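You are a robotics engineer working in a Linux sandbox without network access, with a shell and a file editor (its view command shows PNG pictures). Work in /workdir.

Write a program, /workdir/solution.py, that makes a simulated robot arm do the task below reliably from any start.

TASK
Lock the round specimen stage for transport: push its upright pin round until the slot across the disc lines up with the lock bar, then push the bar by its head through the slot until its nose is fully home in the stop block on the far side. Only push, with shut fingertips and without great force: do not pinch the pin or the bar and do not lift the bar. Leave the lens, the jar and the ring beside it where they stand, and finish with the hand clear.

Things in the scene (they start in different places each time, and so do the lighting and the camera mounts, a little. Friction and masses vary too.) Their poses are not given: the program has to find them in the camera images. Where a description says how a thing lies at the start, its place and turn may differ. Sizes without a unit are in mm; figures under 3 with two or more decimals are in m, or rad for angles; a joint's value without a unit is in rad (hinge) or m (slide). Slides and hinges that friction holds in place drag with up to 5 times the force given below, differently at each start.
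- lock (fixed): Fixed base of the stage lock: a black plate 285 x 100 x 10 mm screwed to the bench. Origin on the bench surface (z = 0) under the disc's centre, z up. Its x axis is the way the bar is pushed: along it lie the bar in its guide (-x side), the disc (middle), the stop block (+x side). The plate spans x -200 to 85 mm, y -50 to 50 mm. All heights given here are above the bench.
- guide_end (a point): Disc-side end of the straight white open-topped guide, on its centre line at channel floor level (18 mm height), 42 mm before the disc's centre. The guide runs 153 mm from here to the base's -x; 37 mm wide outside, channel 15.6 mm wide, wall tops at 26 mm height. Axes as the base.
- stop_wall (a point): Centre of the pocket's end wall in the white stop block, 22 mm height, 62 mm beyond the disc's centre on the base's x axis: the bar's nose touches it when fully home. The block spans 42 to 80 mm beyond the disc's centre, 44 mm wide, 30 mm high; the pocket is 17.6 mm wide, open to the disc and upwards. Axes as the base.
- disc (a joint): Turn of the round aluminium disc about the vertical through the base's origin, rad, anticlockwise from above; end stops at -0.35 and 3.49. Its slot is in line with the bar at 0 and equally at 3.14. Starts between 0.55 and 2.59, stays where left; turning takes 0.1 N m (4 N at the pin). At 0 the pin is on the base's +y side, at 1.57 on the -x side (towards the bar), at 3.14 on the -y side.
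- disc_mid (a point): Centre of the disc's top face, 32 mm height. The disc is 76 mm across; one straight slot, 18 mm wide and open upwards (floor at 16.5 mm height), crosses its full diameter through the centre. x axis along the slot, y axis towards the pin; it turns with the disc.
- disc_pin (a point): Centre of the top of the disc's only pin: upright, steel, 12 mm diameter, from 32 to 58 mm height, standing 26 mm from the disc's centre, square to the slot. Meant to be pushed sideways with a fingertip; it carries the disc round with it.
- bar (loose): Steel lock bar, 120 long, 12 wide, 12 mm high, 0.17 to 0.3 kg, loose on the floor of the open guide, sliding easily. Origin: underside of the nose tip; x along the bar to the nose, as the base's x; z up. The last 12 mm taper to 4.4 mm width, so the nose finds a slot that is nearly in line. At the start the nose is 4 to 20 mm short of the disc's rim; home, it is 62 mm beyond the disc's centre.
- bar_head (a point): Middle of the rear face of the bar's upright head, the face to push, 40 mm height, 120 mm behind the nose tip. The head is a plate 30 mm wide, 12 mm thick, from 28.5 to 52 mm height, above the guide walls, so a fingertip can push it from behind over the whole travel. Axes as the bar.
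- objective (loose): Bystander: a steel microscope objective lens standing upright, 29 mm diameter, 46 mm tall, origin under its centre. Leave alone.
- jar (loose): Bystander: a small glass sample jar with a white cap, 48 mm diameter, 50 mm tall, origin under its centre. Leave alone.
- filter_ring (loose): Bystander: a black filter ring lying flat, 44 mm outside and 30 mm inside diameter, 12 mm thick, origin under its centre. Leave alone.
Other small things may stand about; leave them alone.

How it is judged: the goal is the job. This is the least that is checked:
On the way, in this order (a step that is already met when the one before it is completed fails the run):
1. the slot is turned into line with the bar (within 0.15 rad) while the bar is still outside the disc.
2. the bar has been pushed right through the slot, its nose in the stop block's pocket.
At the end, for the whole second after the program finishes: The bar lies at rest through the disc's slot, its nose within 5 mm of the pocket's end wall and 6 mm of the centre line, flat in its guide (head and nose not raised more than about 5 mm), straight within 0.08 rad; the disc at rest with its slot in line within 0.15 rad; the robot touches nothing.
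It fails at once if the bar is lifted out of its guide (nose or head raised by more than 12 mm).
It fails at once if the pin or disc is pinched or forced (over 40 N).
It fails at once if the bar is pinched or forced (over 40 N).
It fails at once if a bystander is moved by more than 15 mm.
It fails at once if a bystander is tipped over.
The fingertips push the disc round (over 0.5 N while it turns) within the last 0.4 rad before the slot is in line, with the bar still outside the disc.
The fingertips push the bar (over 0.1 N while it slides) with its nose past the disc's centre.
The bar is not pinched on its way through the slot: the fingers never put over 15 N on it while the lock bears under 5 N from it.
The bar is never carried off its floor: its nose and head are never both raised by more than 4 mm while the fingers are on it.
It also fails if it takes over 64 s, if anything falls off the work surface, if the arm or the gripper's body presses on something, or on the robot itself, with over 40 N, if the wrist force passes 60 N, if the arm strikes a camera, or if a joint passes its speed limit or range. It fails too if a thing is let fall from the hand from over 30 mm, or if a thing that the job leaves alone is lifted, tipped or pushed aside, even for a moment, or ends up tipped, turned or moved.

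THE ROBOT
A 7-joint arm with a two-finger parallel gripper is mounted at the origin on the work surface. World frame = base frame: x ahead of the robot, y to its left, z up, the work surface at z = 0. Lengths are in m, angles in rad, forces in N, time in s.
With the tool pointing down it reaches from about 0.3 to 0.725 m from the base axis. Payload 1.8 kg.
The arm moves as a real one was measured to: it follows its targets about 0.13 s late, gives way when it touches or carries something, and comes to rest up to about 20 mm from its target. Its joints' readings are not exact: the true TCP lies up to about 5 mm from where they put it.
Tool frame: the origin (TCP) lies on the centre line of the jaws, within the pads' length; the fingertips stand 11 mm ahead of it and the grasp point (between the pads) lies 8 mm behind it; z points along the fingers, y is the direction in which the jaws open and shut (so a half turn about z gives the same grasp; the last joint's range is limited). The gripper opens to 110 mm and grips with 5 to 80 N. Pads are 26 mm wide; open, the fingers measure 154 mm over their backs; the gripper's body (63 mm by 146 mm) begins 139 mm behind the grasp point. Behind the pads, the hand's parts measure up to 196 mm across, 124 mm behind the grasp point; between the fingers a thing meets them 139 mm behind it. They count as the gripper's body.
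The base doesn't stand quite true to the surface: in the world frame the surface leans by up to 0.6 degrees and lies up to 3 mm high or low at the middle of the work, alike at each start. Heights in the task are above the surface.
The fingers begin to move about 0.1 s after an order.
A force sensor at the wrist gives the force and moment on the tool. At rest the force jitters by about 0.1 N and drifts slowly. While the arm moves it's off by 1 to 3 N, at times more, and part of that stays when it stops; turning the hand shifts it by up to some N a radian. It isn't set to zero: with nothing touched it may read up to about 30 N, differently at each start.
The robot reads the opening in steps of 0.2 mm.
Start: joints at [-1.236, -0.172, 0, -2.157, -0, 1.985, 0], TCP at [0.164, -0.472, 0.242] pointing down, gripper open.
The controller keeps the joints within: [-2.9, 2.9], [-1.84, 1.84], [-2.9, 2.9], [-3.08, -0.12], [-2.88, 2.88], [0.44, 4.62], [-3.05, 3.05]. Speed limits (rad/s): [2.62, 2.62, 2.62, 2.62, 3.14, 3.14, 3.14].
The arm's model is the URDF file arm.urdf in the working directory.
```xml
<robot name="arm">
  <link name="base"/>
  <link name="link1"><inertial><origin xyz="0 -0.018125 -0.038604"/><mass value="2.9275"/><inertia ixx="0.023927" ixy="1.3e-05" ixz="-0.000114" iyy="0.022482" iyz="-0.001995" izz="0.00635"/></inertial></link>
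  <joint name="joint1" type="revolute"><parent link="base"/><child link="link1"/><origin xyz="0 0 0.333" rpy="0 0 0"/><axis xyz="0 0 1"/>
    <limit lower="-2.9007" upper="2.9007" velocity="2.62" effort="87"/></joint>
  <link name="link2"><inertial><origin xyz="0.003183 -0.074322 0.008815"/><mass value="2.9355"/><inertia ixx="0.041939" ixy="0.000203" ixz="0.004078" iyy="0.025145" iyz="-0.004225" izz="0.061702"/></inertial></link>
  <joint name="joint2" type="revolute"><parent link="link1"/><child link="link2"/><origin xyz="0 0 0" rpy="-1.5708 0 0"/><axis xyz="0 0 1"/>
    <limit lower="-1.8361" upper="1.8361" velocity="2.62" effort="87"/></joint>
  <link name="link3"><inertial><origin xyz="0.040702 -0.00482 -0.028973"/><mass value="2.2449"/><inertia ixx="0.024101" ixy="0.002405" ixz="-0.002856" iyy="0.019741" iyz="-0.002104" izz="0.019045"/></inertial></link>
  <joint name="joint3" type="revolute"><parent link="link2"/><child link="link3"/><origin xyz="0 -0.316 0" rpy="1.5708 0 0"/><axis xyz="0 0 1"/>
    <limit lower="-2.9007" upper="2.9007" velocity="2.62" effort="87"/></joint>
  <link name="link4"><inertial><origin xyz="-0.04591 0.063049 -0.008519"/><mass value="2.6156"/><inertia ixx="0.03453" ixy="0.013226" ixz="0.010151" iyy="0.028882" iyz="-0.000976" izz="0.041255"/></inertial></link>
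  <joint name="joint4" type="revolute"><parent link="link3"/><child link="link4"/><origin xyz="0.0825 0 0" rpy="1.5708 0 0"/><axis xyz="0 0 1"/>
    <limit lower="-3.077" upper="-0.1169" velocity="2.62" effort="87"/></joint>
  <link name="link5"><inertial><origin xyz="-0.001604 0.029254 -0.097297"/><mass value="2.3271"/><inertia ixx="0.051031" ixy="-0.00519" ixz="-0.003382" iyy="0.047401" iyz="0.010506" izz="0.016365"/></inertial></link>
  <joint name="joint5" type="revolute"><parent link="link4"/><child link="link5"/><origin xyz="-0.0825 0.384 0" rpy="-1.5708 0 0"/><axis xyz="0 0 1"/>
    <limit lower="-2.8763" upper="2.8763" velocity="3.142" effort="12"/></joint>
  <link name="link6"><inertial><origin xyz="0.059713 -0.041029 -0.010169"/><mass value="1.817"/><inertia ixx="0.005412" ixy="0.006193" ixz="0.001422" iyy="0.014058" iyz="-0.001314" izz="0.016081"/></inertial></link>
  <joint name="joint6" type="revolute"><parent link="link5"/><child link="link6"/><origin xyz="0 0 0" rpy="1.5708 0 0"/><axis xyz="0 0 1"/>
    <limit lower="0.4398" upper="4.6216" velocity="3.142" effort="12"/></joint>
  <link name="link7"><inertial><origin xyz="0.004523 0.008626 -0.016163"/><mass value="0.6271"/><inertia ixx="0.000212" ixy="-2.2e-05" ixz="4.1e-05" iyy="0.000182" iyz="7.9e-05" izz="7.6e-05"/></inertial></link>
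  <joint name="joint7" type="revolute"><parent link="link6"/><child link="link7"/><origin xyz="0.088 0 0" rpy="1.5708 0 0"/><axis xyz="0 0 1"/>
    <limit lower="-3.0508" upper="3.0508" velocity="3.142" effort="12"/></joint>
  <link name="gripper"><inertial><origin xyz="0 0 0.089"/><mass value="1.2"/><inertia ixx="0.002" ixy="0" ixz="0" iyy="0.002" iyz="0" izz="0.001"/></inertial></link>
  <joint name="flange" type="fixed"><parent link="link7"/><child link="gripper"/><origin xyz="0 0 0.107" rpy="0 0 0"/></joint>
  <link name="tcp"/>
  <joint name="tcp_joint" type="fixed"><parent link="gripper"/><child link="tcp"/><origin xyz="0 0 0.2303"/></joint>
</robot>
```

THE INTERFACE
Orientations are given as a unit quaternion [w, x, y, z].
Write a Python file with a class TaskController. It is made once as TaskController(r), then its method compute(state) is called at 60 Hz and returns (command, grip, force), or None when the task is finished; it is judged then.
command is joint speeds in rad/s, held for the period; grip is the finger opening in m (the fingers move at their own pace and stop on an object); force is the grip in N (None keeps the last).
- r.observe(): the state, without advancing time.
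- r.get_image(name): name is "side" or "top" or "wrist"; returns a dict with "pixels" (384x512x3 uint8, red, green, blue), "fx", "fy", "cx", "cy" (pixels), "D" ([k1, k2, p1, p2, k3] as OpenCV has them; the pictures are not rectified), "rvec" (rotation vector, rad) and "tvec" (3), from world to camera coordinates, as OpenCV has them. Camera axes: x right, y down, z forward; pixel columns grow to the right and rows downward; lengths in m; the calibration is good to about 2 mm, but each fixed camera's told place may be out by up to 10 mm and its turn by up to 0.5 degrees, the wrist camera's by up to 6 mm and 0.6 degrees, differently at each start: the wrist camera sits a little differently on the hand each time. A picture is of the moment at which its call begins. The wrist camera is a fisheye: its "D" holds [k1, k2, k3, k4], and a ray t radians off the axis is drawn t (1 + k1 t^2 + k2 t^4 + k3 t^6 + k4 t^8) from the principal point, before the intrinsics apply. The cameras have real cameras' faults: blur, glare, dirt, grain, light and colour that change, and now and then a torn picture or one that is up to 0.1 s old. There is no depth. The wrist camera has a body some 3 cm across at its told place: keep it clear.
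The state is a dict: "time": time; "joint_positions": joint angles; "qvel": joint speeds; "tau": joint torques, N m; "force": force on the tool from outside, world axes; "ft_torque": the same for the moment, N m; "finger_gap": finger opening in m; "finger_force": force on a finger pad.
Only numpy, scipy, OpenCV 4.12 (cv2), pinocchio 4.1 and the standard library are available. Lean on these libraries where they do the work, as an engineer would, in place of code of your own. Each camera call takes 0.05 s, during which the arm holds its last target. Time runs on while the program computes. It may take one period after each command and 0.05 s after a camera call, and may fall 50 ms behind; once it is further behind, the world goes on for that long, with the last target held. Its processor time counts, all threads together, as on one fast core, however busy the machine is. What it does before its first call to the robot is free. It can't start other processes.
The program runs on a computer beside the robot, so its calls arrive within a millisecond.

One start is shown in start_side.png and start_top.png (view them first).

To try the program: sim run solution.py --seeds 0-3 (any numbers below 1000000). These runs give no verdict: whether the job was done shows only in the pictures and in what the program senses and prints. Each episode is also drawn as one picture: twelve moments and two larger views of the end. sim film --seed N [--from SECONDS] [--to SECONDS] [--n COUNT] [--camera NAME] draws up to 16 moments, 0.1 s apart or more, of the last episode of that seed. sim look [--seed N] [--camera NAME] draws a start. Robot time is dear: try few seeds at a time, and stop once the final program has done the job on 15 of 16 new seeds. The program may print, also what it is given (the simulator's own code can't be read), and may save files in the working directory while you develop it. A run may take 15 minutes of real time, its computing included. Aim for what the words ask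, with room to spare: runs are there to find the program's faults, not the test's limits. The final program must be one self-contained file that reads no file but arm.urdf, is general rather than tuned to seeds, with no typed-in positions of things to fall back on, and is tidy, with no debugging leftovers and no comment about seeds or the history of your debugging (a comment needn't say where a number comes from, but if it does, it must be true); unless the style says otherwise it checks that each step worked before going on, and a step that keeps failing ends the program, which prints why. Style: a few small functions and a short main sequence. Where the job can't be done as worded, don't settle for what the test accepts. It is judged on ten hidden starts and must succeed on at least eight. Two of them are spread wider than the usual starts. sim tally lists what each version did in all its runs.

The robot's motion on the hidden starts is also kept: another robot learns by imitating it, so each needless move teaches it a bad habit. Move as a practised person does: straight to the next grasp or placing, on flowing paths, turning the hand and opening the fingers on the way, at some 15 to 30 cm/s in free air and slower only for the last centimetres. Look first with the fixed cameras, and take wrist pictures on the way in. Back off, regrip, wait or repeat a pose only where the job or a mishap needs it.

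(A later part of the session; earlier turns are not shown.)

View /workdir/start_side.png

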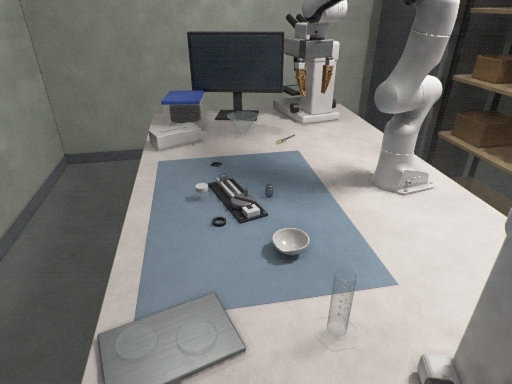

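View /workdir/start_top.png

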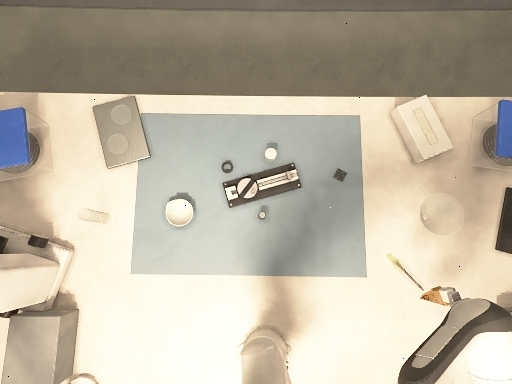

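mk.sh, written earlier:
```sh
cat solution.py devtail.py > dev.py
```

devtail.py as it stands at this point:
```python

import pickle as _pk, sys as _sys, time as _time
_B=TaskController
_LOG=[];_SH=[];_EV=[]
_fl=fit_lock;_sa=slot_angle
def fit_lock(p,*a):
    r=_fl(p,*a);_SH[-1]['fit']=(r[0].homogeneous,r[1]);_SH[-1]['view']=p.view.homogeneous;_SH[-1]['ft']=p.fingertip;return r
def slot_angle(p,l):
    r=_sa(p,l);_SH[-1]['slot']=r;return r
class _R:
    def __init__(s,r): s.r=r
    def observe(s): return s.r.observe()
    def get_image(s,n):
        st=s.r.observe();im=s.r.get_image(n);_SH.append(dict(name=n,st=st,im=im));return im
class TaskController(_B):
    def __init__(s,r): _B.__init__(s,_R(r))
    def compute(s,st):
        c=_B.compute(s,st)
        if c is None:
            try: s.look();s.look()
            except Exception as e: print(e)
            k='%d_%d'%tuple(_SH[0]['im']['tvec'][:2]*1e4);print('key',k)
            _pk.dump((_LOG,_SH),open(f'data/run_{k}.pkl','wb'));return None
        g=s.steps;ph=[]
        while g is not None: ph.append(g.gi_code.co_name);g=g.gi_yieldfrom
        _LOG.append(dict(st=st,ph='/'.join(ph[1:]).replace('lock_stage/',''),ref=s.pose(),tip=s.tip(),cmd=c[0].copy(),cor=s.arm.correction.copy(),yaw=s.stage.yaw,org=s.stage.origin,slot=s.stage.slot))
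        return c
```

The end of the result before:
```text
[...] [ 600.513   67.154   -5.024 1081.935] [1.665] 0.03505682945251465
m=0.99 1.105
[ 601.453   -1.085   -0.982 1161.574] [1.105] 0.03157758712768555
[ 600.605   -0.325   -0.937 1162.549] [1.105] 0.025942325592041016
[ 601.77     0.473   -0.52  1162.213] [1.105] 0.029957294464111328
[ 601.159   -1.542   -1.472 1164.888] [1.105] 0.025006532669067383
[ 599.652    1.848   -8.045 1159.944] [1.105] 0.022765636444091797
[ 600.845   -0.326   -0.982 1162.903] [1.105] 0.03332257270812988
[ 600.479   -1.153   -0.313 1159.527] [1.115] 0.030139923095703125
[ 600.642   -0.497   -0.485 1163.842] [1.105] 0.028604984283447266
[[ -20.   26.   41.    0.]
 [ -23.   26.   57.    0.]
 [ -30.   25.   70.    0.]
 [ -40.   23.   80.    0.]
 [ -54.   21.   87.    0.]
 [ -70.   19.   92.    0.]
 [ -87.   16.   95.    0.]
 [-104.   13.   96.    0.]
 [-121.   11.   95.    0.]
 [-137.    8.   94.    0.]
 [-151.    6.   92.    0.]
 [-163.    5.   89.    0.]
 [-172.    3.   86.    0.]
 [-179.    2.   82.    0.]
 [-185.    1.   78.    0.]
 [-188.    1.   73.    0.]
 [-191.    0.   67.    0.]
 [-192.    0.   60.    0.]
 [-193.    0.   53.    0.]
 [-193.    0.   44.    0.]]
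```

```bash
cd /workdir; cat > an.py <<'E'
import pickle,sys,glob,numpy as np,cv2,pinocchio as pin
np.set_printoptions(precision=1,suppress=True,linewidth=220)
step=int(sys.argv[1])
for k in sys.argv[2:]:
    L,S=pickle.load(open(f'data/run_{k}.pkl','rb'));print('==',k);ev=[];f0=L[0]['st']['force']
    for l in L[::step]:
        R=pin.rpy.rpyToMatrix(0,0,float(l['yaw']))
        ev.append((l['st']['time'],f"{l['ph']:28s} ref {l['ref'][:3]*1e3} {l['ref'][3]:.2f} err {(l['tip']-l['ref'][:3])*1e3} F {(l['st']['force']-f0)@R} cor {l['cor'][0]*1e3} gap {l['st']['finger_gap']*1e3:.1f} ff {l['st']['finger_force']:.1f}"))
    T=[]
    for s in S:
        if 'fit' in s: ev.append((s['st']['time'],f"   PIC {s['name']} {s['fit'][0][:3,3]*1e3} yaw {np.arctan2(s['fit'][0][1,0],s['fit'][0][0,0]):.3f} m {s['fit'][1]:.2f} slot {s.get('slot')}"))
        if s['name']=='wrist' and 'fit' in s:
            im=cv2.resize(s['im']['pixels'][100:300,130:410,::-1],None,fx=1.7,fy=1.7,interpolation=cv2.INTER_CUBIC);cv2.putText(im,'%.1f m%.2f'%(s['st']['time'],s['fit'][1]),(5,20),0,.6,(0,0,255),2);T.append(im)
    for t,e in sorted(ev): print('%.2f'%t,e)
    while len(T)%4: T.append(T[0]*0)
    cv2.imwrite(f'pics/r_{k}.png',np.vstack([np.hstack(T[i:i+4]) for i in range(0,len(T),4)]))
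E
sh mk.sh; sim run dev.py --seeds 1-2 | tee out.txt; python3 an.py 10 $(awk '/key/{print $2}' out.txt)
```

```text
seed 1: ran (25.83 s, 0.05 s of it while the program computed)
  peaks (forces smoothed over 0.04 s; joint_speed as a share of its limit): {'wrist_N': 24.63, 'joint_speed': 0.41}
  printed:
    Stopped: the slot stays -0.16 rad out of line
    key 325_5224
seed 2: ran (19.47 s)
  peaks (forces smoothed over 0.04 s; joint_speed as a share of its limit): {'wrist_N': 23.39, 'joint_speed': 0.4}
  printed:
    key 720_5188
seed 1 drawn, picture: /workdir/pics/film_17_1.png
seed 2 drawn, picture: /workdir/pics/film_17_2.png
2 run
== 325_5224
0.00    PIC top [553.4 100.   -0.1] yaw 2.021 m 0.98 slot 1.6600000000000001
0.00 turn_disc/go_to/follow       ref [-345.5  599.4  230.6] -1.69 err [-0.1  0.2  0. ] F [0. 0. 0.] cor [-0.  0. -0.] gap 110.6 ff 0.0
0.27 turn_disc/go_to/follow       ref [-339.5  588.4  228.9] -1.68 err [-5.9 10.7  1.5] F [0.1 0.4 0.3] cor [-0.  0.  0.] gap 96.4 ff 0.0
0.43 turn_disc/go_to/follow       ref [-324.2  560.5  224.4] -1.67 err [-17.3  29.2   1.7] F [-0.7  1.8  0. ] cor [-2.   2.1  1. ] gap 30.7 ff 0.0
0.60 turn_disc/go_to/follow       ref [-302.3  520.5  217.8] -1.66 err [-25.9  36.7   2.6] F [-1.   1.  -0.4] cor [-7.3  5.5  3.6] gap 1.1 ff 0.0
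0.77 turn_disc/go_to/follow       ref [-280.1  480.   210.9] -1.64 err [-21.2  29.6   7. ] F [ 0.3 -1.4 -0.1] cor [-11.8   4.    4.3] gap 0.4 ff 0.0
0.93 turn_disc/go_to/follow       ref [-257.9  439.6  203.9] -1.63 err [-14.4  32.1   9.1] F [1.3 0.3 0. ] cor [-10.2   0.8   2. ] gap 0.4 ff 0.0
1.10 turn_disc/go_to/follow       ref [-235.8  399.1  196.8] -1.62 err [-15.1  37.1   6.3] F [ 0.6  1.5 -0.2] cor [-6.6  2.1  0.5] gap 0.4 ff 0.0
1.27 turn_disc/go_to/follow       ref [-213.6  358.7  189.5] -1.60 err [-18.4  34.5   4.1] F [-0.  -0.3  0.1] cor [-5.5  4.   1.6] gap 0.4 ff 0.0
1.43 turn_disc/go_to/follow       ref [-191.5  318.3  182. ] -1.59 err [-18.8  31.8   5.1] F [ 0.  -2.3 -1.1] cor [-5.6  2.9  3.1] gap 0.4 ff 0.0
1.60 turn_disc/go_to/follow       ref [-169.4  278.   174.2] -1.57 err [-17.8  34.    7.3] F [ 1.1 -0.  -0.9] cor [-5.3  1.9  3.2] gap 0.4 ff 0.0
1.77 turn_disc/go_to/follow       ref [-147.3  237.7  166. ] -1.56 err [-16.7  37.9  10.7] F [0.9 0.5 0.6] cor [-4.2  3.9  1.3] gap 0.4 ff 0.0
1.93 turn_disc/go_to/follow       ref [-125.2  197.5  157.4] -1.54 err [-15.7  40.1  10. ] F [ 0.4 -0.7 -0.3] cor [-2.3  8.4 -1.9] gap 0.4 ff 0.0
2.10 turn_disc/go_to/follow       ref [-103.3  157.4  148. ] -1.53 err [-14.8  36.2   8.3] F [ 0.3 -0.  -0.1] cor [ 0.6 12.4 -2.8] gap 0.4 ff 0.0
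2.27    PIC wrist [565.7  86.9   0.8] yaw 2.029 m 0.96 slot 1.665
2.27 turn_disc/go_to/follow       ref [-65.5 122.7 136.5] -1.52 err [-9.2 21.7  5.6] F [-0.7 -0.9  0.7] cor [ 2.7 12.5 -2.9] gap 0.4 ff 0.0
2.48 turn_disc/go_to/follow       ref [-55.6  79.7 123.6] -1.50 err [-4.4 31.6  8.7] F [ 0.5 -0.7 -0.6] cor [ 4.  10.9 -1.8] gap 0.4 ff 0.0
2.50    PIC wrist [570.6  90.9   0.8] yaw 2.032 m 0.88 slot 1.6700000000000002
2.70    PIC wrist [565.7  88.    1.9] yaw 2.026 m 0.95 slot None
2.70 turn_disc/go_to/follow       ref [-39.7  41.2 104.4] -1.48 err [-10.2  20.   14.3] F [-1.   0.7  1.4] cor [ 6.3 12.6 -3.1] gap 0.4 ff 0.0
2.88    PIC wrist [567.   90.7   3.9] yaw 2.008 m 0.82 slot None
2.97 turn_disc/go_to/follow       ref [-31.1  24.9  81.6] -1.47 err [-2.5  3.1 10.4] F [ 1.  -1.  -0.2] cor [ 5.4 12.5 -4.8] gap 0.4 ff 0.0
3.13    PIC wrist [565.6  89.7   0.8] yaw 2.019 m 0.98 slot None
3.13 turn_disc/go_to/follow       ref [-29.1  20.   64.8] -1.47 err [ 0.1 -2.1  4.6] F [ 1.1 -0.1 -0.4] cor [ 7.5  8.1 -1. ] gap 0.4 ff 0.0
3.35 turn_disc/go_to/follow       ref [-28.3  19.5  53.5] -1.47 err [-3.6 -3.3  9.1] F [-0.5  0.3  0.3] cor [ 6.   5.7 -0. ] gap 0.4 ff 0.0
3.52 turn_disc/go_to/follow       ref [-28.1  19.5  46.9] -1.47 err [-1.5 -2.9  7.3] F [0.6 0.1 0.2] cor [ 3.6  2.9 -1.6] gap 0.4 ff 0.0
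3.68 turn_disc/go_to/follow       ref [-28.   19.5  42.9] -1.47 err [ 0.2 -0.2  1.8] F [ 0.5 -0.1 -0.9] cor [ 3.4  1.8 -1.7] gap 0.4 ff 0.0
3.85 turn_disc/follow             ref [-27.9  18.5  41. ] -1.47 err [-2.5  1.5  0.4] F [ 0.3 -0.5 -0.4] cor [ 2.5  2.2 -0.4] gap 0.4 ff 0.0
4.02 turn_disc/follow             ref [-27.4  12.7  41. ] -1.47 err [-3.6  6.7  0.2] F [ 0.1  0.  -0. ] cor [-0.1  3.  -0.4] gap 0.4 ff 0.0
4.18 turn_disc/follow             ref [-27.8   7.   41. ] -1.38 err [0.5 9.2 0.2] F [ 0.1  0.5 -0.1] cor [-0.9  6.2 -0.5] gap 0.4 ff 0.0
4.35 turn_disc/follow             ref [-28.7   1.3  41. ] -1.18 err [ 0.6 12.   0.1] F [0.9 6.  3.5] cor [ 0.7 10.2 -0.6] gap 0.4 ff 3.2
4.48    PIC wrist [565.8  90.6   2.1] yaw 2.022 m 0.74 slot None
4.57 turn_disc/follow             ref [-28.9  -4.3  40.2] -0.97 err [-1.9 17.1 -0.2] F [-2.2 11.3  5.8] cor [ 4.7 17.9 -0.8] gap 0.4 ff 6.5
4.73 turn_disc/follow             ref [-27.  -10.1  40.8] -0.77 err [-5.1 21.6 -0.6] F [-6.2 17.2  7.3] cor [11.7 28.8 -0.8] gap 0.4 ff 9.4
4.90 turn_disc/follow             ref [-24.3 -15.4  40.9] -0.57 err [-9.4 20.8 -0.2] F [-9.9 18.5  6. ] cor [20.2 41.2 -0.7] gap 0.4 ff 10.0
4.97    PIC wrist [566.   89.9  -0.2] yaw 2.018 m 0.64 slot None
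5.12 turn_disc/follow             ref [-20.3 -20.1  41. ] -0.36 err [-10.4  10.5   0.7] F [-15.3  14.9   5.1] cor [25.8 50.  -1. ] gap 0.4 ff 10.2
5.23    PIC wrist [565.2  89.2  -0.4] yaw 2.017 m 0.71 slot None
5.33 turn_disc/follow             ref [-16.3 -23.6  41.7] -0.17 err [-8.   3.4  1.8] F [-15.8  11.2   4.6] cor [27.5 50.  -1.8] gap 0.4 ff 9.4
5.50 turn_disc/follow             ref [-13.3 -25.4  41.2] -0.05 err [-7.2  0.7  3.1] F [-16.8   7.7   4.5] cor [27.2 50.  -3.5] gap 0.4 ff 8.9
5.67 turn_disc/hold               ref [-12.1 -26.   41.1] 0.00 err [-5.4 -1.   3.2] F [-17.2   6.9   5.7] cor [26.2 50.  -6.1] gap 0.4 ff 9.1
5.83 turn_disc/hold               ref [-12.1 -26.   41.1] 0.00 err [-3.1 -2.4  3. ] F [-15.8   7.3   8. ] cor [24.6 50.  -8.7] gap 0.4 ff 9.0
6.00 turn_disc/hold               ref [-12.1 -26.   41.1] 0.00 err [-3.  -2.4  2.9] F [-15.2   8.1  10. ] cor [ 22.5  50.  -11.1] gap 0.4 ff 9.3
6.17 turn_disc/hold               ref [-12.1 -26.   41.1] 0.00 err [-3.1 -2.2  2.7] F [-15.1   7.3  10.5] cor [ 20.6  50.  -13.4] gap 0.4 ff 9.3
6.33 turn_disc/hold               ref [-12.1 -26.   41.1] 0.00 err [-3.1 -2.1  2.6] F [-14.5   6.9  11.2] cor [ 18.9  50.  -15.7] gap 0.4 ff 9.6
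6.50 turn_disc/hold               ref [-12.1 -26.   41.1] 0.00 err [-3.2 -2.   2.5] F [-15.    6.7  12.3] cor [ 17.2  50.  -17.8] gap 0.4 ff 9.8
6.67 turn_disc/hold               ref [-12.1 -26.   41.1] 0.00 err [-3.2 -1.9  2.4] F [-14.9   6.6  13.6] cor [ 15.6  50.  -19.9] gap 0.4 ff 10.0
6.83 turn_disc/hold               ref [-12.1 -26.   41.1] 0.00 err [-3.2 -1.8  2.3] F [-14.9   6.3  14.2] cor [ 14.1  50.  -21.9] gap 0.4 ff 10.3
7.00 turn_disc/hold               ref [-12.1 -26.   41.1] 0.00 err [-3.2 -1.8  2.2] F [-14.7   6.1  15.2] cor [ 12.6  50.  -23.8] gap 0.4 ff 10.5
7.17 turn_disc/hold               ref [-12.1 -26.   41.1] 0.00 err [-3.2 -1.7  2.1] F [-14.9   6.   16.1] cor [ 11.1  50.  -25.6] gap 0.4 ff 10.7
7.33 turn_disc/hold               ref [-12.1 -26.   41.1] 0.00 err [-3.2 -1.6  2.1] F [-14.7   5.8  16.8] cor [  9.7  50.  -27.3] gap 0.4 ff 10.9
7.50 turn_disc/hold               ref [-12.1 -26.   41.1] 0.00 err [-3.2 -1.6  2. ] F [-14.6   5.7  17.8] cor [  8.4  50.  -29. ] gap 0.4 ff 11.0
7.67 turn_disc/release/follow     ref [-14.1 -26.   41.1] 0.00 err [-1.3 -1.5  1.9] F [-14.7   5.6  18.4] cor [  7.1  50.  -30.7] gap 0.4 ff 11.2
7.83 go_to/follow                 ref [-20.3 -26.   45.3] 0.00 err [ 4.4 -1.7 -2.7] F [-12.6   3.6  16.8] cor [  5.8  50.  -32.2] gap 0.4 ff 9.9
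8.00 go_to/follow                 ref [-29.4 -24.6  69.7] 0.00 err [ 12.5  -3.5 -27.3] F [-9.7  0.5  7.2] cor [  4.1  47.6 -31.5] gap 0.4 ff 6.3
8.17 go_to/follow                 ref [-66.5 -19.   91.1] 0.00 err [ 49.4  -7.1 -42.6] F [ 1.5 -0.8 -2. ] cor [  2.2  40.5 -17.3] gap 0.4 ff 0.0
8.32    PIC wrist [565.2  86.7   0.3] yaw 2.016 m 0.82 slot None
8.38 go_to/follow                 ref [-112.2  -12.3   96.1] 0.00 err [47.  -9.5 -7.4] F [ 1.  -1.1  2.3] cor [-0.7 19.4  1.1] gap 0.4 ff 0.0
8.52    PIC wrist [566.   86.9   1.1] yaw 2.028 m 0.86 slot 2.975
8.60 go_to/follow                 ref [-156.6   -5.5   90.8] 0.00 err [23.7  4.7 11.4] F [-0.9  0.9  0.7] cor [-0.4 13.2 -2.7] gap 0.4 ff 0.0
8.75    PIC wrist [566.4  85.8   1.1] yaw 2.033 m 0.68 slot 2.975
8.82 go_to/follow                 ref [-182.9   -1.9   77.7] 0.00 err [25.3  2.5  5.5] F [-0.2 -0.2 -0.1] cor [ 7.3  9.  -4.3] gap 0.4 ff 0.0
8.98 go_to/follow                 ref [-191.7   -0.3   60.9] 0.00 err [11.3 -2.7 10.2] F [ 0.1 -1.  -0. ] cor [ 7.7  0.6 -1.4] gap 0.4 ff 0.0
9.05    PIC wrist [570.   82.8   5.4] yaw 2.025 m 0.62 slot 2.98
9.20 go_to/follow                 ref [-192.9    0.4   49.4] -0.00 err [-4.4  2.6  5.8] F [-0.3  0.   0.2] cor [ 8.2  2.3 -0.7] gap 0.4 ff 0.0
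9.37 go_to/follow                 ref [-193.2    0.1   42.9] -0.00 err [ 0.1 -2.4  5.2] F [ 0.5 -0.6  0.1] cor [8.1 4.7 0.1] gap 0.4 ff 0.0
9.53 go_to/follow                 ref [-193.3    0.    39. ] -0.00 err [ 2.3 -3.7  3.9] F [ 1.  -0.4 -0. ] cor [ 4.8  3.2 -0.3] gap 0.4 ff 0.0
9.70 turn_disc/go_to/follow       ref [-193.3    0.    38. ] -0.00 err [ 1.5 -1.3  0.5] F [ 0.7 -0.6  0.2] cor [ 2.8  1.5 -0.6] gap 0.4 ff 0.0
9.87 turn_disc/go_to/follow       ref [-190.8   -0.3   54.4] -0.00 err [ -1.9  -0.1 -16.9] F [ 0.5 -0.1 -0.2] cor [ 2.3  0.8 -0.3] gap 0.4 ff 0.0
10.03 turn_disc/go_to/follow       ref [-168.8   -3.2   81.9] -0.02 err [-22.8  -0.5 -35.4] F [-0.8 -0.5 -2.2] cor [0.9 1.3 6.2] gap 0.4 ff 0.0
10.10    PIC wrist [565.3  86.2  -0.9] yaw 2.019 m 0.75 slot 2.985
10.25 turn_disc/go_to/follow       ref [-124.6   -9.1   95. ] -0.07 err [-38.   -4.4  -3.5] F [-1.8 -1.   2.5] cor [-3.9  7.1 11.9] gap 0.4 ff 0.0
10.33    PIC wrist [565.8  86.5   0.8] yaw 2.024 m 0.75 slot 2.98
10.47 turn_disc/go_to/follow       ref [-78.5 -15.2  94.2] -0.11 err [-23.9   0.2   9.6] F [ 1.4 -0.5  1.1] cor [-10.2   7.2   4.1] gap 0.4 ff 0.0
10.52    PIC wrist [565.5  87.    0. ] yaw 2.016 m 0.83 slot 2.99
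10.68 turn_disc/go_to/follow       ref [-43.1 -20.   85.5] -0.14 err [-18.8   5.6   2.7] F [-0.   0.6 -0.4] cor [-8.7  2.4  4.5] gap 0.4 ff 0.0
10.72    PIC wrist [564.9  87.3  -0.3] yaw 2.018 m 0.85 slot None
10.90 turn_disc/go_to/follow       ref [-28.7 -22.   69.9] -0.15 err [-7.9  1.2 13.2] F [ 0.9 -0.8  1.4] cor [-7.6  1.9  6. ] gap 0.4 ff 0.0
10.97    PIC wrist [565.1  87.5  -0. ] yaw 2.017 m 0.80 slot None
11.12 turn_disc/go_to/follow       ref [-26.5 -22.2  56.8] -0.16 err [ 3.2  3.5 12.8] F [ 1.3 -0.5  0.3] cor [-6.  -0.7  2.8] gap 0.4 ff 0.0
11.28 turn_disc/go_to/follow       ref [-26.  -22.2  48.8] -0.16 err [2.6 4.7 9.4] F [ 0.6 -0.7  0.5] cor [-1.7 -3.2  0.1] gap 0.4 ff 0.0
11.45 turn_disc/go_to/follow       ref [-25.9 -22.2  44.1] -0.16 err [1.7 3.4 3. ] F [ 0.2 -0.5 -0.5] cor [ 1.7 -4.4 -0.7] gap 0.4 ff 0.0
11.62 turn_disc/go_to/follow       ref [-25.9 -22.2  41.2] -0.16 err [1.2 2.6 0.2] F [ 0.8 -0.1 -0.6] cor [ 4.5 -5.2  1. ] gap 0.4 ff 0.0
11.78 turn_disc/follow             ref [-21.5 -22.9  41. ] -0.16 err [-4.1  1.2  1. ] F [ 0.5 -0.6 -0.3] cor [ 5.8 -5.6  1.3] gap 0.4 ff 0.0
11.90    PIC wrist [565.8  88.2  -0. ] yaw 2.007 m 0.66 slot None
12.00 turn_disc/follow             ref [-16.2 -23.6  41. ] -0.16 err [-6.2  1.   0.8] F [-0.5 -0.5 -0.3] cor [ 5.9 -3.8  0.4] gap 0.4 ff 0.0
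12.17 turn_disc/follow             ref [-13.2 -25.4  41. ] -0.04 err [-3.8  1.2  0.3] F [-2.2  0.7  1.8] cor [ 5.6 -2.3  0. ] gap 0.4 ff 4.1
12.33 turn_disc/hold               ref [-12.2 -26.   41. ] 0.00 err [-5.4  0.6  0.7] F [-3.2 -0.4  1.1] cor [ 5.6  0.7 -0.5] gap 0.4 ff 1.6
12.50 turn_disc/hold               ref [-12.2 -26.   41. ] 0.00 err [-5.1  0.2  0.8] F [-3.6 -0.5  0.8] cor [ 5.8  4.9 -1.2] gap 0.4 ff 2.1
12.67 turn_disc/hold               ref [-12.2 -26.   41. ] 0.00 err [-5.   0.1  0.8] F [-4.3 -0.6  1.1] cor [ 5.9  9.1 -1.9] gap 0.4 ff 2.4
12.83 turn_disc/hold               ref [-12.2 -26.   41. ] 0.00 err [-4.9  0.1  0.7] F [-4.9 -0.3  1.2] cor [ 6.1 13.2 -2.5] gap 0.4 ff 2.7
13.00 turn_disc/hold               ref [-12.2 -26.   41. ] 0.00 err [-4.8  0.1  0.6] F [-5.6 -0.2  1.7] cor [ 6.2 17.2 -3. ] gap 0.4 ff 3.0
13.17 turn_disc/hold               ref [-12.2 -26.   41. ] 0.00 err [-4.6  0.1  0.6] F [-6.2  0.   2.1] cor [ 6.2 21.1 -3.5] gap 0.4 ff 3.6
13.33 turn_disc/hold               ref [-12.2 -26.   41. ] 0.00 err [-4.3 -0.   0.5] F [-8.4  0.6  2.3] cor [ 6.3 24.8 -3.9] gap 0.4 ff 4.5
13.50 turn_disc/hold               ref [-12.2 -26.   41. ] 0.00 err [-4.1 -0.   0.4] F [-9.6  1.1  2.5] cor [ 6.2 28.3 -4.3] gap 0.4 ff 5.0
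13.67 turn_disc/hold               ref [-12.2 -26.   41. ] 0.00 err [-4.  -0.   0.4] F [-10.5   1.    2.8] cor [ 6.2 31.7 -4.7] gap 0.4 ff 5.4
13.83 turn_disc/hold               ref [-12.2 -26.   41. ] 0.00 err [-3.9 -0.1  0.3] F [-11.3   1.3   2.8] cor [ 6.2 35.  -4.9] gap 0.4 ff 5.8
14.00 turn_disc/hold               ref [-12.2 -26.   41. ] 0.00 err [-3.8 -0.   0.3] F [-11.9   1.3   2.8] cor [ 6.1 38.1 -5.2] gap 0.4 ff 6.1
14.17 turn_disc/hold               ref [-12.2 -26.   41. ] 0.00 err [-3.7 -0.   0.3] F [-13.    1.4   3. ] cor [ 6.1 41.2 -5.4] gap 0.4 ff 6.6
14.33 turn_disc/release/follow     ref [-15.1 -26.   41. ] 0.00 err [-0.6 -0.   0.3] F [-13.9   1.7   2.9] cor [ 6.1 44.2 -5.7] gap 0.4 ff 7.0
14.50 go_to/follow                 ref [-20.5 -25.9  46.9] 0.00 err [ 4.5 -0.  -5.7] F [-11.3   1.4   2.3] cor [ 6.1 46.1 -5.9] gap 0.4 ff 6.1
14.67 go_to/follow                 ref [-31.8 -24.2  72.4] 0.00 err [ 16.7  -2.4 -27.9] F [-6.2  0.2 -0.1] cor [ 5.9 42.7 -4.8] gap 0.4 ff 3.1
14.83 go_to/follow                 ref [-70.9 -18.4  92.1] 0.00 err [ 56.1 -10.2 -30. ] F [ 3.8 -1.4 -1.7] cor [ 3.5 31.6  5.2] gap 0.4 ff 0.0
14.97    PIC wrist [564.8  86.8   0. ] yaw 2.015 m 0.93 slot None
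15.05 go_to/follow                 ref [-116.9  -11.8   95.6] 0.00 err [38.8 -7.3  7.9] F [-0.2 -0.8  2.9] cor [-1.6 12.7  9.5] gap 0.4 ff 0.0
15.17    PIC wrist [566.1  86.7   1. ] yaw 2.029 m 0.79 slot 2.975
15.27 go_to/follow                 ref [-160.8   -4.9   89.8] -0.00 err [24.6  6.7 11.6] F [0.1 1.3 0.4] cor [ 2.3 11.   0.4] gap 0.4 ff 0.0
15.40    PIC wrist [565.1  86.3  -0.6] yaw 2.014 m 0.93 slot 2.99
15.48 go_to/follow                 ref [-185.8   -1.4   75.9] 0.00 err [23.3 -1.5  7. ] F [ 0.4 -0.9  0.1] cor [ 8.   5.5 -0.6] gap 0.4 ff 0.0
15.65 go_to/follow                 ref [-192.3   -0.2   59.5] 0.00 err [ 5.9 -1.6 12.6] F [-0.  -0.5 -0.1] cor [ 7.  -0.2  0.8] gap 0.4 ff 0.0
15.70    PIC wrist [570.1  82.9   5.4] yaw 2.017 m 0.65 slot 2.985
15.87 go_to/follow                 ref [-193.     0.2   48.9] 0.00 err [-4.4  1.6  7.4] F [-0.3  0.6 -0. ] cor [ 8.2  3.2 -0.1] gap 0.4 ff 0.0
16.03 go_to/follow                 ref [-193.2    0.1   42.5] 0.00 err [ 1.1 -3.5  5. ] F [ 1.1 -0.3 -0.1] cor [6.9 4.7 0.2] gap 0.4 ff 0.0
16.20 go_to/follow                 ref [-193.3    0.    38.7] 0.00 err [ 1.9 -2.5  3.2] F [ 1.1 -0.1 -0.1] cor [4.1 3.2 0.2] gap 0.4 ff 0.0
< truncated lines 128-196 >
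...3   98.7  178.1] 0.17 err [-35.2  16.9   9. ] F [ 0.1 -0.7 -0.7] cor [ 2.5  4.9 -1.6] gap 0.4 ff 0.0
1.60 turn_disc/go_to/follow       ref [-268.4   82.3  169.6] 0.31 err [-36.6  19.    5.7] F [ 0.7  0.5 -0.7] cor [ 5.8  3.9 -1.8] gap 0.4 ff 0.0
1.77 turn_disc/go_to/follow       ref [-225.7   65.9  160.6] 0.46 err [-36.1  17.4   6.7] F [-0.7 -0.5 -0.7] cor [ 9.7  3.  -0.5] gap 0.4 ff 0.0
1.93 turn_disc/go_to/follow       ref [-183.    49.5  151. ] 0.60 err [-31.8  15.2   9.5] F [-0.5  1.2  0.2] cor [10.4  0.7 -1. ] gap 0.4 ff 0.0
2.10 turn_disc/go_to/follow       ref [-140.7   33.3  140. ] 0.74 err [-32.8  15.9   9.9] F [ 0.3 -0.2 -0.4] cor [ 9.5 -2.7 -1.9] gap 0.4 ff 0.0
2.12    PIC wrist [601.   -2.7   1.6] yaw 1.166 m 0.97 slot 1.11
2.32 turn_disc/go_to/follow       ref [-97.3  17.3 126.3] 0.89 err [-25.1  14.1   8.2] F [ 0.3 -0.1 -0.4] cor [ 9.4 -5.3 -1.3] gap 0.4 ff 0.0
2.35    PIC wrist [601.4  -2.3   1.2] yaw 1.164 m 0.96 slot 1.11
2.53 turn_disc/go_to/follow       ref [-59.5   2.1 107.4] 1.02 err [-28.   12.   15.8] F [-0.9  0.3  0.8] cor [ 9.7 -6.8 -1.4] gap 0.4 ff 0.0
2.55    PIC wrist [604.5   3.2  -1.3] yaw 1.189 m 0.96 slot 1.11
2.73    PIC wrist [601.7  -1.5  -0.3] yaw 1.164 m 0.95 slot 1.105
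2.80 turn_disc/go_to/follow       ref [-39.4  -6.   85.1] 1.09 err [-3.4  4.  13.2] F [ 1.1  0.4 -0.9] cor [ 9.6 -8.1 -3.4] gap 0.4 ff 0.0
2.97 turn_disc/go_to/follow       ref [-34.1  -7.9  66.1] 1.11 err [ 1.7 -0.  11.3] F [ 0.7 -0.3  0.1] cor [  5.1 -10.2  -1.9] gap 0.4 ff 0.0
2.98    PIC wrist [601.2  -1.8  -1.1] yaw 1.164 m 0.90 slot 1.1
3.18 turn_disc/go_to/follow       ref [-33.3  -8.2  54.6] 1.11 err [-1.  -3.8  6.8] F [-0.4 -0.3 -0. ] cor [ 3.7 -8.3  0.3] gap 0.4 ff 0.0
3.35 turn_disc/go_to/follow       ref [-33.2  -8.1  47.4] 1.11 err [ 1.1 -4.3  7.9] F [ 0.1 -0.7  0.7] cor [ 1.8 -5.2  0.1] gap 0.4 ff 0.0
3.52 turn_disc/go_to/follow       ref [-33.2  -8.1  43.2] 1.11 err [-0.1 -1.6  4. ] F [ 0.8 -0.   0.1] cor [ 0.  -3.4 -1.3] gap 0.4 ff 0.0
3.68 turn_disc/follow             ref [-33.   -7.7  41. ] 1.11 err [-3.5 -1.5  0.7] F [-0.7  0.2  0. ] cor [ 1.1 -1.8 -0.8] gap 0.4 ff 0.0
3.85 turn_disc/follow             ref [-30.4  -2.5  41. ] 1.11 err [-4.3 -6.5 -0.4] F [-0.2  0.2  0.8] cor [ 2.8  0.5 -0.3] gap 0.4 ff 0.0
4.02 turn_disc/follow             ref [-28.5   2.9  41. ] 1.03 err [-0.6 -8.1 -2.6] F [ 0.2  0.  -0.4] cor [2.  3.  0.9] gap 0.4 ff 0.0
4.03    PIC wrist [600.7  -1.2  -1.2] yaw 1.165 m 0.91 slot None
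4.23 turn_disc/follow             ref [-27.4   8.6  41.2] 0.83 err [ -1.8 -11.5  -1.8] F [-1.7 -3.1 -0. ] cor [-1.2  7.   3.4] gap 0.4 ff 1.7
4.40 turn_disc/follow             ref [-25.1  13.9  41.1] 0.63 err [ -5.6 -14.5  -0.5] F [-3.7 -4.6  5.3] cor [-5.4 13.1  4.4] gap 0.4 ff 5.6
4.52    PIC wrist [600.2  -0.8  -0. ] yaw 1.162 m 0.72 slot 1.1
4.62 turn_disc/follow             ref [-21.9  18.5  41. ] 0.42 err [ -9.1 -14.5   5.2] F [-8.9 -9.6  3.2] cor [-11.5  21.2   2.1] gap 0.4 ff 6.0
4.78    PIC wrist [600.5   0.3  -0.9] yaw 1.164 m 0.85 slot 1.0
4.78 turn_disc/follow             ref [-17.4  22.2  40.8] 0.22 err [-12.3 -13.5   4.6] F [-14.8  -7.8   8.6] cor [-18.6  30.6  -2.1] gap 0.4 ff 9.4
5.00 turn_disc/follow             ref [-14.1  24.9  41. ] 0.08 err [-11.8  -8.7   4.2] F [-18.6  -4.5  10.7] cor [-25.2  40.   -5.8] gap 0.4 ff 11.0
5.17 turn_disc/hold               ref [-12.1  26.   41. ] 0.00 err [-4.7 -1.6  3.9] F [-18.6  -1.8  14.2] cor [-27.8  45.3  -9.3] gap 0.4 ff 11.6
5.33 turn_disc/release/follow     ref [-16.  26.  41.] 0.00 err [7.2 2.1 3.8] F [-14.1  -4.1  11.7] cor [-26.9  44.9 -12.4] gap 0.4 ff 9.4
5.50 go_to/follow                 ref [-20.7  25.9  48.9] 0.00 err [12.2  2.5 -4.6] F [-10.6  -1.6  13.7] cor [-25.   40.  -15.4] gap 0.4 ff 7.8
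5.67 go_to/follow                 ref [-34.6  23.8  75.2] 0.00 err [ 25.1   4.4 -29.9] F [-3.9 -2.1  1.9] cor [-23.1  30.6 -15.1] gap 0.4 ff 2.4
5.83 go_to/follow                 ref [-75.4  17.7  93. ] 0.00 err [ 56.3  13.4 -35.9] F [ 3.8  1.1 -2.3] cor [-18.6  17.1  -0.6] gap 0.4 ff 0.0
5.95    PIC wrist [601.2  -1.2   1. ] yaw 1.163 m 0.88 slot 3.04
6.05 go_to/follow                 ref [-121.4   10.8   95.4] 0.00 err [33.3  1.7  7.3] F [-1.9 -0.3  4.4] cor [-15.4   2.5   7.2] gap 0.4 ff 0.0
6.15    PIC wrist [600.9  -1.4   0.9] yaw 1.166 m 0.94 slot 3.035
6.27 go_to/follow                 ref [-164.2    4.4   88.3] -0.00 err [22.7 13.8  9.5] F [-2.2  0.3 -0.3] cor [-13.7   4.4  -1. ] gap 0.4 ff 0.0
6.38    PIC wrist [601.   -1.8   0.4] yaw 1.160 m 0.94 slot 3.035
6.48 go_to/follow                 ref [-187.5    0.9   73.7] 0.00 err [19.9 10.9  7.6] F [ 1.2 -0.3  0.2] cor [-4.3  0.3 -0.8] gap 0.4 ff 0.0
6.65 go_to/follow                 ref [-192.6    0.1   58.1] 0.00 err [ 0.8  5.7 13.9] F [-1.8 -0.2 -0.5] cor [ 1.6 -1.9 -0.3] gap 0.4 ff 0.0
6.68    PIC wrist [600.   -1.4  -0.9] yaw 1.161 m 0.86 slot 3.04
6.87 go_to/follow                 ref [-193.2    0.    48.1] 0.00 err [-2.5  2.6  6.7] F [-0.2 -0.3  0.5] cor [ 4.2  2.1 -1.9] gap 0.4 ff 0.0
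7.03 go_to/follow                 ref [-193.3    0.    42. ] 0.00 err [3.5 1.8 2.5] F [ 1.   0.3 -0.4] cor [ 6.   1.1 -0. ] gap 0.4 ff 0.0
7.20 go_to/follow                 ref [-193.3    0.    38.4] 0.00 err [-0.   0.2  2.7] F [-0.3  0.1  0.1] cor [ 6.8 -0.6  1.1] gap 0.4 ff 0.0
7.37 turn_disc/go_to/follow       ref [-193.2    0.    39.8] -0.00 err [-2.2 -0.7 -0.1] F [-0.3  0.3  0.2] cor [6.4 0.9 0.2] gap 0.4 ff 0.0
7.53 turn_disc/go_to/follow       ref [-187.6    0.6   59.4] -0.00 err [ -3.9  -1.6 -20.1] F [-0.3  0.4 -0.3] cor [ 5.9  1.  -0.2] gap 0.4 ff 0.0
7.70 turn_disc/go_to/follow       ref [-157.2    3.9   83.7] -0.02 err [-26.1  -8.1 -33. ] F [-1.  -0.3 -2.3] cor [ 2.9 -0.9  7.2] gap 0.4 ff 0.0
7.87 turn_disc/go_to/follow       ref [-112.2    8.7   94.2] -0.04 err [-42.8 -10.8 -10.1] F [-2.9  0.1  0.7] cor [-2.3  0.9 14.8] gap 0.4 ff 0.0
7.90    PIC wrist [600.5  -3.5   4.1] yaw 1.160 m 0.76 slot 3.04
8.08 turn_disc/go_to/follow       ref [-65.9  13.7  95.5] -0.06 err [-25.4  -1.7  12.4] F [1.6 0.5 1.7] cor [-3.8 -1.1  6. ] gap 0.4 ff 0.0
8.12    PIC wrist [601.1  -1.1   0.7] yaw 1.163 m 0.94 slot 3.04
8.30 turn_disc/go_to/follow       ref [-20.3  18.7  91.2] -0.08 err [-37.9   5.1   4.3] F [-1.3  0.9 -0.7] cor [ 2.7 -1.4  2.1] gap 0.4 ff 0.0
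8.32    PIC wrist [601.4  -0.4   0.4] yaw 1.164 m 0.94 slot 3.045
8.52    PIC wrist [604.3   7.   -0.8] yaw 1.161 m 0.97 slot 3.04
8.52 turn_disc/go_to/follow       ref [10.4 22.1 81.3] -0.10 err [-13.2  -0.2   8.2] F [-0.5 -0.7  0.7] cor [4.7 3.7 1.5] gap 0.4 ff 0.0
8.73 turn_disc/go_to/follow       ref [22.5 23.4 66.2] -0.10 err [-3.4  2.4 13.7] F [ 1.5 -0.5 -0.5] cor [ 7.3  1.  -0.2] gap 0.4 ff 0.0
8.77    PIC wrist [601.1   0.1  -0.3] yaw 1.162 m 0.97 slot 3.035
8.95 turn_disc/go_to/follow       ref [24.2 23.5 54.6] -0.10 err [-2.2 -0.1  7.2] F [-0.3  0.2 -0.5] cor [ 8.5  0.5 -0.8] gap 0.4 ff 0.0
9.12 turn_disc/go_to/follow       ref [24.6 23.6 47.5] -0.10 err [-0.7 -1.4  4.7] F [-0.  -0.2  0.2] cor [7.7 1.2 0.5] gap 0.4 ff 0.0
9.28 turn_disc/go_to/follow       ref [24.6 23.6 43.3] -0.10 err [ 1.7 -1.7  4.2] F [-0.  -0.3 -0.1] cor [6.5 0.3 0.5] gap 0.4 ff 0.0
9.45 turn_disc/follow             ref [24.3 23.7 41. ] -0.10 err [ 1.4 -2.1  2.8] F [ 0.1 -0.1  0.1] cor [ 5.  -1.3 -0.5] gap 0.4 ff 0.0
9.62 turn_disc/follow             ref [18.5 24.3 41. ] -0.10 err [ 4.6 -1.8 -0.6] F [ 0.   0.2 -0.1] cor [ 3.6 -1.4 -0.7] gap 0.4 ff 0.0
9.63    PIC wrist [600.6   0.6  -0.5] yaw 1.163 m 0.92 slot 3.03
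9.83 turn_disc/follow             ref [14.2 24.8 41.2] -0.08 err [ 5.2 -3.1 -2.1] F [2.2 0.4 0.7] cor [ 2.2 -2.7  1.2] gap 0.4 ff 1.2
10.00 turn_disc/follow             ref [12.1 26.  41.1] -0.00 err [ 7.  -4.1 -2. ] F [3.9 0.5 0.9] cor [-0.1 -6.2  3.1] gap 0.4 ff 1.9
10.17 turn_disc/hold               ref [12.1 26.  41.1] -0.00 err [ 6.8 -3.4 -1.4] F [ 8.  -0.6 -1.6] cor [ -3.  -11.5   4.5] gap 0.4 ff 4.0
10.33 turn_disc/hold               ref [12.1 26.  41.1] -0.00 err [ 6.4 -3.3 -0.6] F [6.7 0.8 3.1] cor [ -5.6 -17.1   5.5] gap 0.4 ff 3.8
10.50 turn_disc/hold               ref [12.1 26.  41.1] -0.00 err [ 3.5 -3.   2.9] F [ 8.2 -0.4  1. ] cor [ -8.3 -20.9   4.3] gap 0.4 ff 4.0
10.67 turn_disc/hold               ref [12.1 26.  41.1] -0.00 err [ 3.2 -2.7  3.1] F [ 9.3 -1.8  1.2] cor [-10.6 -23.5   1.6] gap 0.4 ff 4.3
10.83 turn_disc/hold               ref [12.1 26.  41.1] -0.00 err [ 3.1 -2.6  3. ] F [ 9.8 -2.1  1.8] cor [-12.9 -26.2  -0.9] gap 0.4 ff 4.7
11.00 turn_disc/hold               ref [12.1 26.  41.1] -0.00 err [ 2.9 -2.5  3. ] F [10.8 -2.9  2. ] cor [-15.  -28.7  -3.4] gap 0.4 ff 5.2
11.17 turn_disc/hold               ref [12.1 26.  41.1] -0.00 err [ 2.8 -2.4  2.9] F [11.6 -3.6  2.2] cor [-17.  -31.   -5.9] gap 0.4 ff 5.6
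11.33 turn_disc/hold               ref [12.1 26.  41.1] -0.00 err [ 2.4 -2.2  2.8] F [12.2 -4.1  2.9] cor [-18.9 -33.3  -8.3] gap 0.4 ff 6.0
11.50 turn_disc/hold               ref [12.1 26.  41.1] -0.00 err [ 1.6 -1.8  2.6] F [11.9 -4.5  4.3] cor [-20.6 -34.9 -10.5] gap 0.4 ff 6.4
11.67 turn_disc/hold               ref [12.1 26.  41.1] -0.00 err [ 0.8 -1.6  2.4] F [12.1 -4.9  5.2] cor [-22.  -35.8 -12.5] gap 0.4 ff 6.6
11.83 turn_disc/hold               ref [12.1 26.  41.1] -0.00 err [ 0.4 -1.4  2.3] F [12.  -5.6  6.3] cor [-23.2 -36.3 -14.5] gap 0.4 ff 6.7
12.00 turn_disc/release/follow     ref [20.  26.  41.1] -0.00 err [-7.6 -1.2  2.2] F [11.3 -6.1  7.2] cor [-24.3 -36.5 -16.4] gap 0.4 ff 6.7
12.17 go_to/follow                 ref [16.5 25.5 58.3] -0.00 err [ -3.5   1.7 -15. ] F [ 9.2 -4.7  3.7] cor [-24.5 -32.9 -18.1] gap 0.4 ff 4.8
12.33 go_to/follow                 ref [-11.3  22.2  83. ] -0.00 err [ 22.1   9.6 -36. ] F [10.8 -0.9 -0.8] cor [-20.8 -28.1 -12. ] gap 0.4 ff 4.4
12.50 go_to/follow                 ref [-56.1  16.7  94.1] -0.00 err [ 42.7  10.9 -24.1] F [ 2.8 -0.  -1.1] cor [-15.1 -30.7   3.5] gap 0.4 ff 0.0
12.67 go_to/follow                 ref [-102.3   11.1   95.5] -0.00 err [19.8 -0.9  5. ] F [-2.1 -1.9  2.9] cor [-15.4 -24.3   6.6] gap 0.4 ff 0.0
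12.68    PIC wrist [601.1  -1.3   1.9] yaw 1.169 m 0.91 slot 3.1365926535897932
12.88    PIC wrist [600.9  -2.9   3.4] yaw 1.166 m 0.90 slot 0.0049999999999999975
12.88 go_to/follow                 ref [-148.2    5.4   90.8] -0.00 err [14.6 12.1  4.6] F [ 0.1 -0.  -0. ] cor [-13.2  -5.7   0.3] gap 0.4 ff 0.0
13.10    PIC wrist [600.9  -1.7   0.3] yaw 1.160 m 0.91 slot 0.009999999999999981
13.10 go_to/follow                 ref [-178.8    1.9   79.2] -0.00 err [16.2  8.9  7.1] F [2.6 0.  0. ] cor [-4.5 -7.   1. ] gap 0.4 ff 0.0
13.32 go_to/follow                 ref [-191.     0.3   63.2] -0.00 err [-3.9  3.7 16.4] F [-1.7 -0.3  0.6] cor [-0.9 -1.6 -1.2] gap 0.4 ff 0.0
13.42    PIC wrist [600.5  -1.7   0.2] yaw 1.161 m 0.87 slot 0.010000000000000002
13.53 go_to/follow                 ref [-192.8    0.1   51.2] -0.00 err [-0.   1.   7.1] F [ 1.   0.2 -0.4] cor [ 0.2  4.6 -3.7] gap 0.4 ff 0.0
13.70 go_to/follow                 ref [-193.2    0.    43.9] -0.00 err [3.  0.7 1.6] F [ 0.2 -0.1 -0.9] cor [ 0.9  2.7 -1. ] gap 0.4 ff 0.0
13.87 go_to/follow                 ref [-193.3    0.    39.5] -0.00 err [-1.7 -0.7  3.5] F [-0.4 -0.3 -0.3] cor [0.8 2.5 0.8] gap 0.4 ff 0.0
14.03 go_to/follow                 ref [-193.3    0.    37. ] 0.00 err [-1.2 -0.2  4.1] F [-0.4 -0.1 -0.1] cor [ 0.2  4.2 -0.4] gap 0.4 ff 0.0
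14.20 push_bar/follow              ref [-182.7    0.    37. ] 0.00 err [-8.   1.1  0.5] F [-0.5 -0.1  0. ] cor [ 0.8  3.6 -1.7] gap 0.4 ff 0.0
14.37 push_bar/follow              ref [-169.4    0.    37. ] 0.00 err [-13.6   1.6  -1.4] F [-0.7 -0.5 -0.4] cor [ 1.9  4.1 -1. ] gap 0.4 ff 0.0
14.53 push_bar/follow              ref [-156.    0.   37.] 0.00 err [-12.1   2.3  -0.9] F [-1.1  0.5 -0.9] cor [3.6 5.7 0.1] gap 0.4 ff 0.0
14.70 push_bar/follow              ref [-142.7    0.    37. ] 0.00 err [-8.3  0.8  0.9] F [-0.3 -0.1  0.6] cor [ 5.   4.6 -0. ] gap 0.4 ff 0.3
14.87 push_bar/follow              ref [-129.4    0.    37. ] 0.00 err [-9.2 -0.9  0.5] F [-0.8  0.   1.1] cor [ 4.8  2.2 -0.7] gap 0.4 ff 0.7
14.90    PIC wrist [600.2  -0.3  -0. ] yaw 1.162 m 0.85 slot 0.009999999999999995
15.08 push_bar/follow              ref [-116.   -0.   37.] 0.00 err [-9.6 -1.1 -0.2] F [-1.2  0.6  1.1] cor [ 3.9  2.1 -0.7] gap 0.4 ff 0.6
15.25 push_bar/follow              ref [-102.7   -0.    37. ] 0.00 err [-11.7  -0.7  -0.1] F [-0.9  0.5  0.3] cor [ 3.1  2.  -0.6] gap 0.4 ff 0.5
15.32    PIC wrist [600.4   0.1   0.1] yaw 1.164 m 0.90 slot 0.009999999999999981
15.47 push_bar/follow              ref [-89.3  -0.2  37. ] 0.00 err [-7.7 -0.1 -0. ] F [-0.7  0.2  1.4] cor [ 3.   2.1 -0.6] gap 0.4 ff 0.5
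15.63 push_bar/follow              ref [-76.5  -0.   37. ] 0.00 err [-10.9  -0.3   0.2] F [-1.   0.3  1.1] cor [ 2.9  0.8 -0.6] gap 0.4 ff 0.6
15.80 push_bar/follow              ref [-68.  -0.  37.] 0.00 err [-8.2 -0.1  0.2] F [-0.2  0.1  1.3] cor [ 2.7  2.1 -0.9] gap 0.4 ff 0.5
15.97 push_bar/follow              ref [-62.9  -0.   37. ] 0.00 err [-2.5  0.2 -0.2] F [-5.6 -0.6  2.1] cor [ 2.8  1.7 -0.8] gap 0.4 ff 3.9
16.13 push_bar/follow              ref [-59.9  -0.   37. ] 0.00 err [-6.  -0.2 -0.1] F [-3.2  0.4  1.3] cor [ 2.7  3.1 -0.7] gap 0.4 ff 1.6
16.30 push_bar/hold                ref [-59.3  -0.   37. ] 0.00 err [-6.1 -0.1 -0.1] F [-6.  -0.1  1.5] cor [ 2.6  7.2 -0.6] gap 0.4 ff 2.9
16.47 push_bar/hold                ref [-59.3  -0.   37. ] 0.00 err [-5.9 -0.1 -0.1] F [-8.1 -0.1  1.6] cor [ 2.5 12.2 -0.5] gap 0.4 ff 3.8
16.63 push_bar/release/follow      ref [-63.2  -0.   37. ] 0.00 err [-1.9 -0.1 -0.1] F [-9.1  0.1  2. ] cor [ 2.5 17.  -0.4] gap 0.4 ff 4.4
16.80 withdraw/follow              ref [-67.3  -0.   44.9] 0.00 err [ 2.  -0.1 -8. ] F [-7.5  0.1  1.7] cor [ 2.4 20.3 -0.3] gap 0.4 ff 3.6
16.97 withdraw/follow              ref [-67.3  -0.   74. ] 0.00 err [  2.7  -2.2 -34. ] F [-1.4 -0.2 -2.1] cor [ 1.5 18.7  2.3] gap 0.4 ff 0.3
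17.13 withdraw/follow              ref [-67.3  -0.   98.1] 0.00 err [  8.3  -5.3 -31.7] F [ 0.7  0.1 -2.2] cor [-2.  13.8 12.9] gap 0.4 ff 0.0
17.30 withdraw/follow              ref [-67.3  -0.  112.5] 0.00 err [ 6.8 -3.9 -4.4] F [0.2 0.4 1.9] cor [-6.2  7.  14.5] gap 0.4 ff 0.0
17.47 withdraw/follow              ref [-67.3  -0.  121.1] 0.00 err [ 2.6 -0.4  4.7] F [-0.4  0.4  1.2] cor [-7.6  3.4  4.5] gap 0.4 ff 0.0
17.63 withdraw/follow              ref [-67.3  -0.  126.3] 0.00 err [ 0.2  2.5 -4.7] F [-0.4  0.  -0.5] cor [-6.6  2.4  0.5] gap 0.4 ff 0.0
17.80 withdraw/follow              ref [-67.3  -0.  129.4] 0.00 err [ 0.1  2.5 -7.2] F [-0.3  0.2 -0.2] cor [-4.3  2.4  3.4] gap 0.4 ff 0.0
17.97 withdraw/hold                ref [-67.3  -0.  130. ] 0.00 err [ 0.6 -0.  -2.8] F [ 0.  -0.2  0.1] cor [-3.2  2.1  6.6] gap 0.4 ff 0.0
18.07    PIC wrist [601.2  -1.3   0.2] yaw 1.163 m 0.93 slot 0.013407346410207133
18.12    PIC wrist [601.2  -1.4  -0.1] yaw 1.163 m 0.93 slot 0.013407346410207133
```

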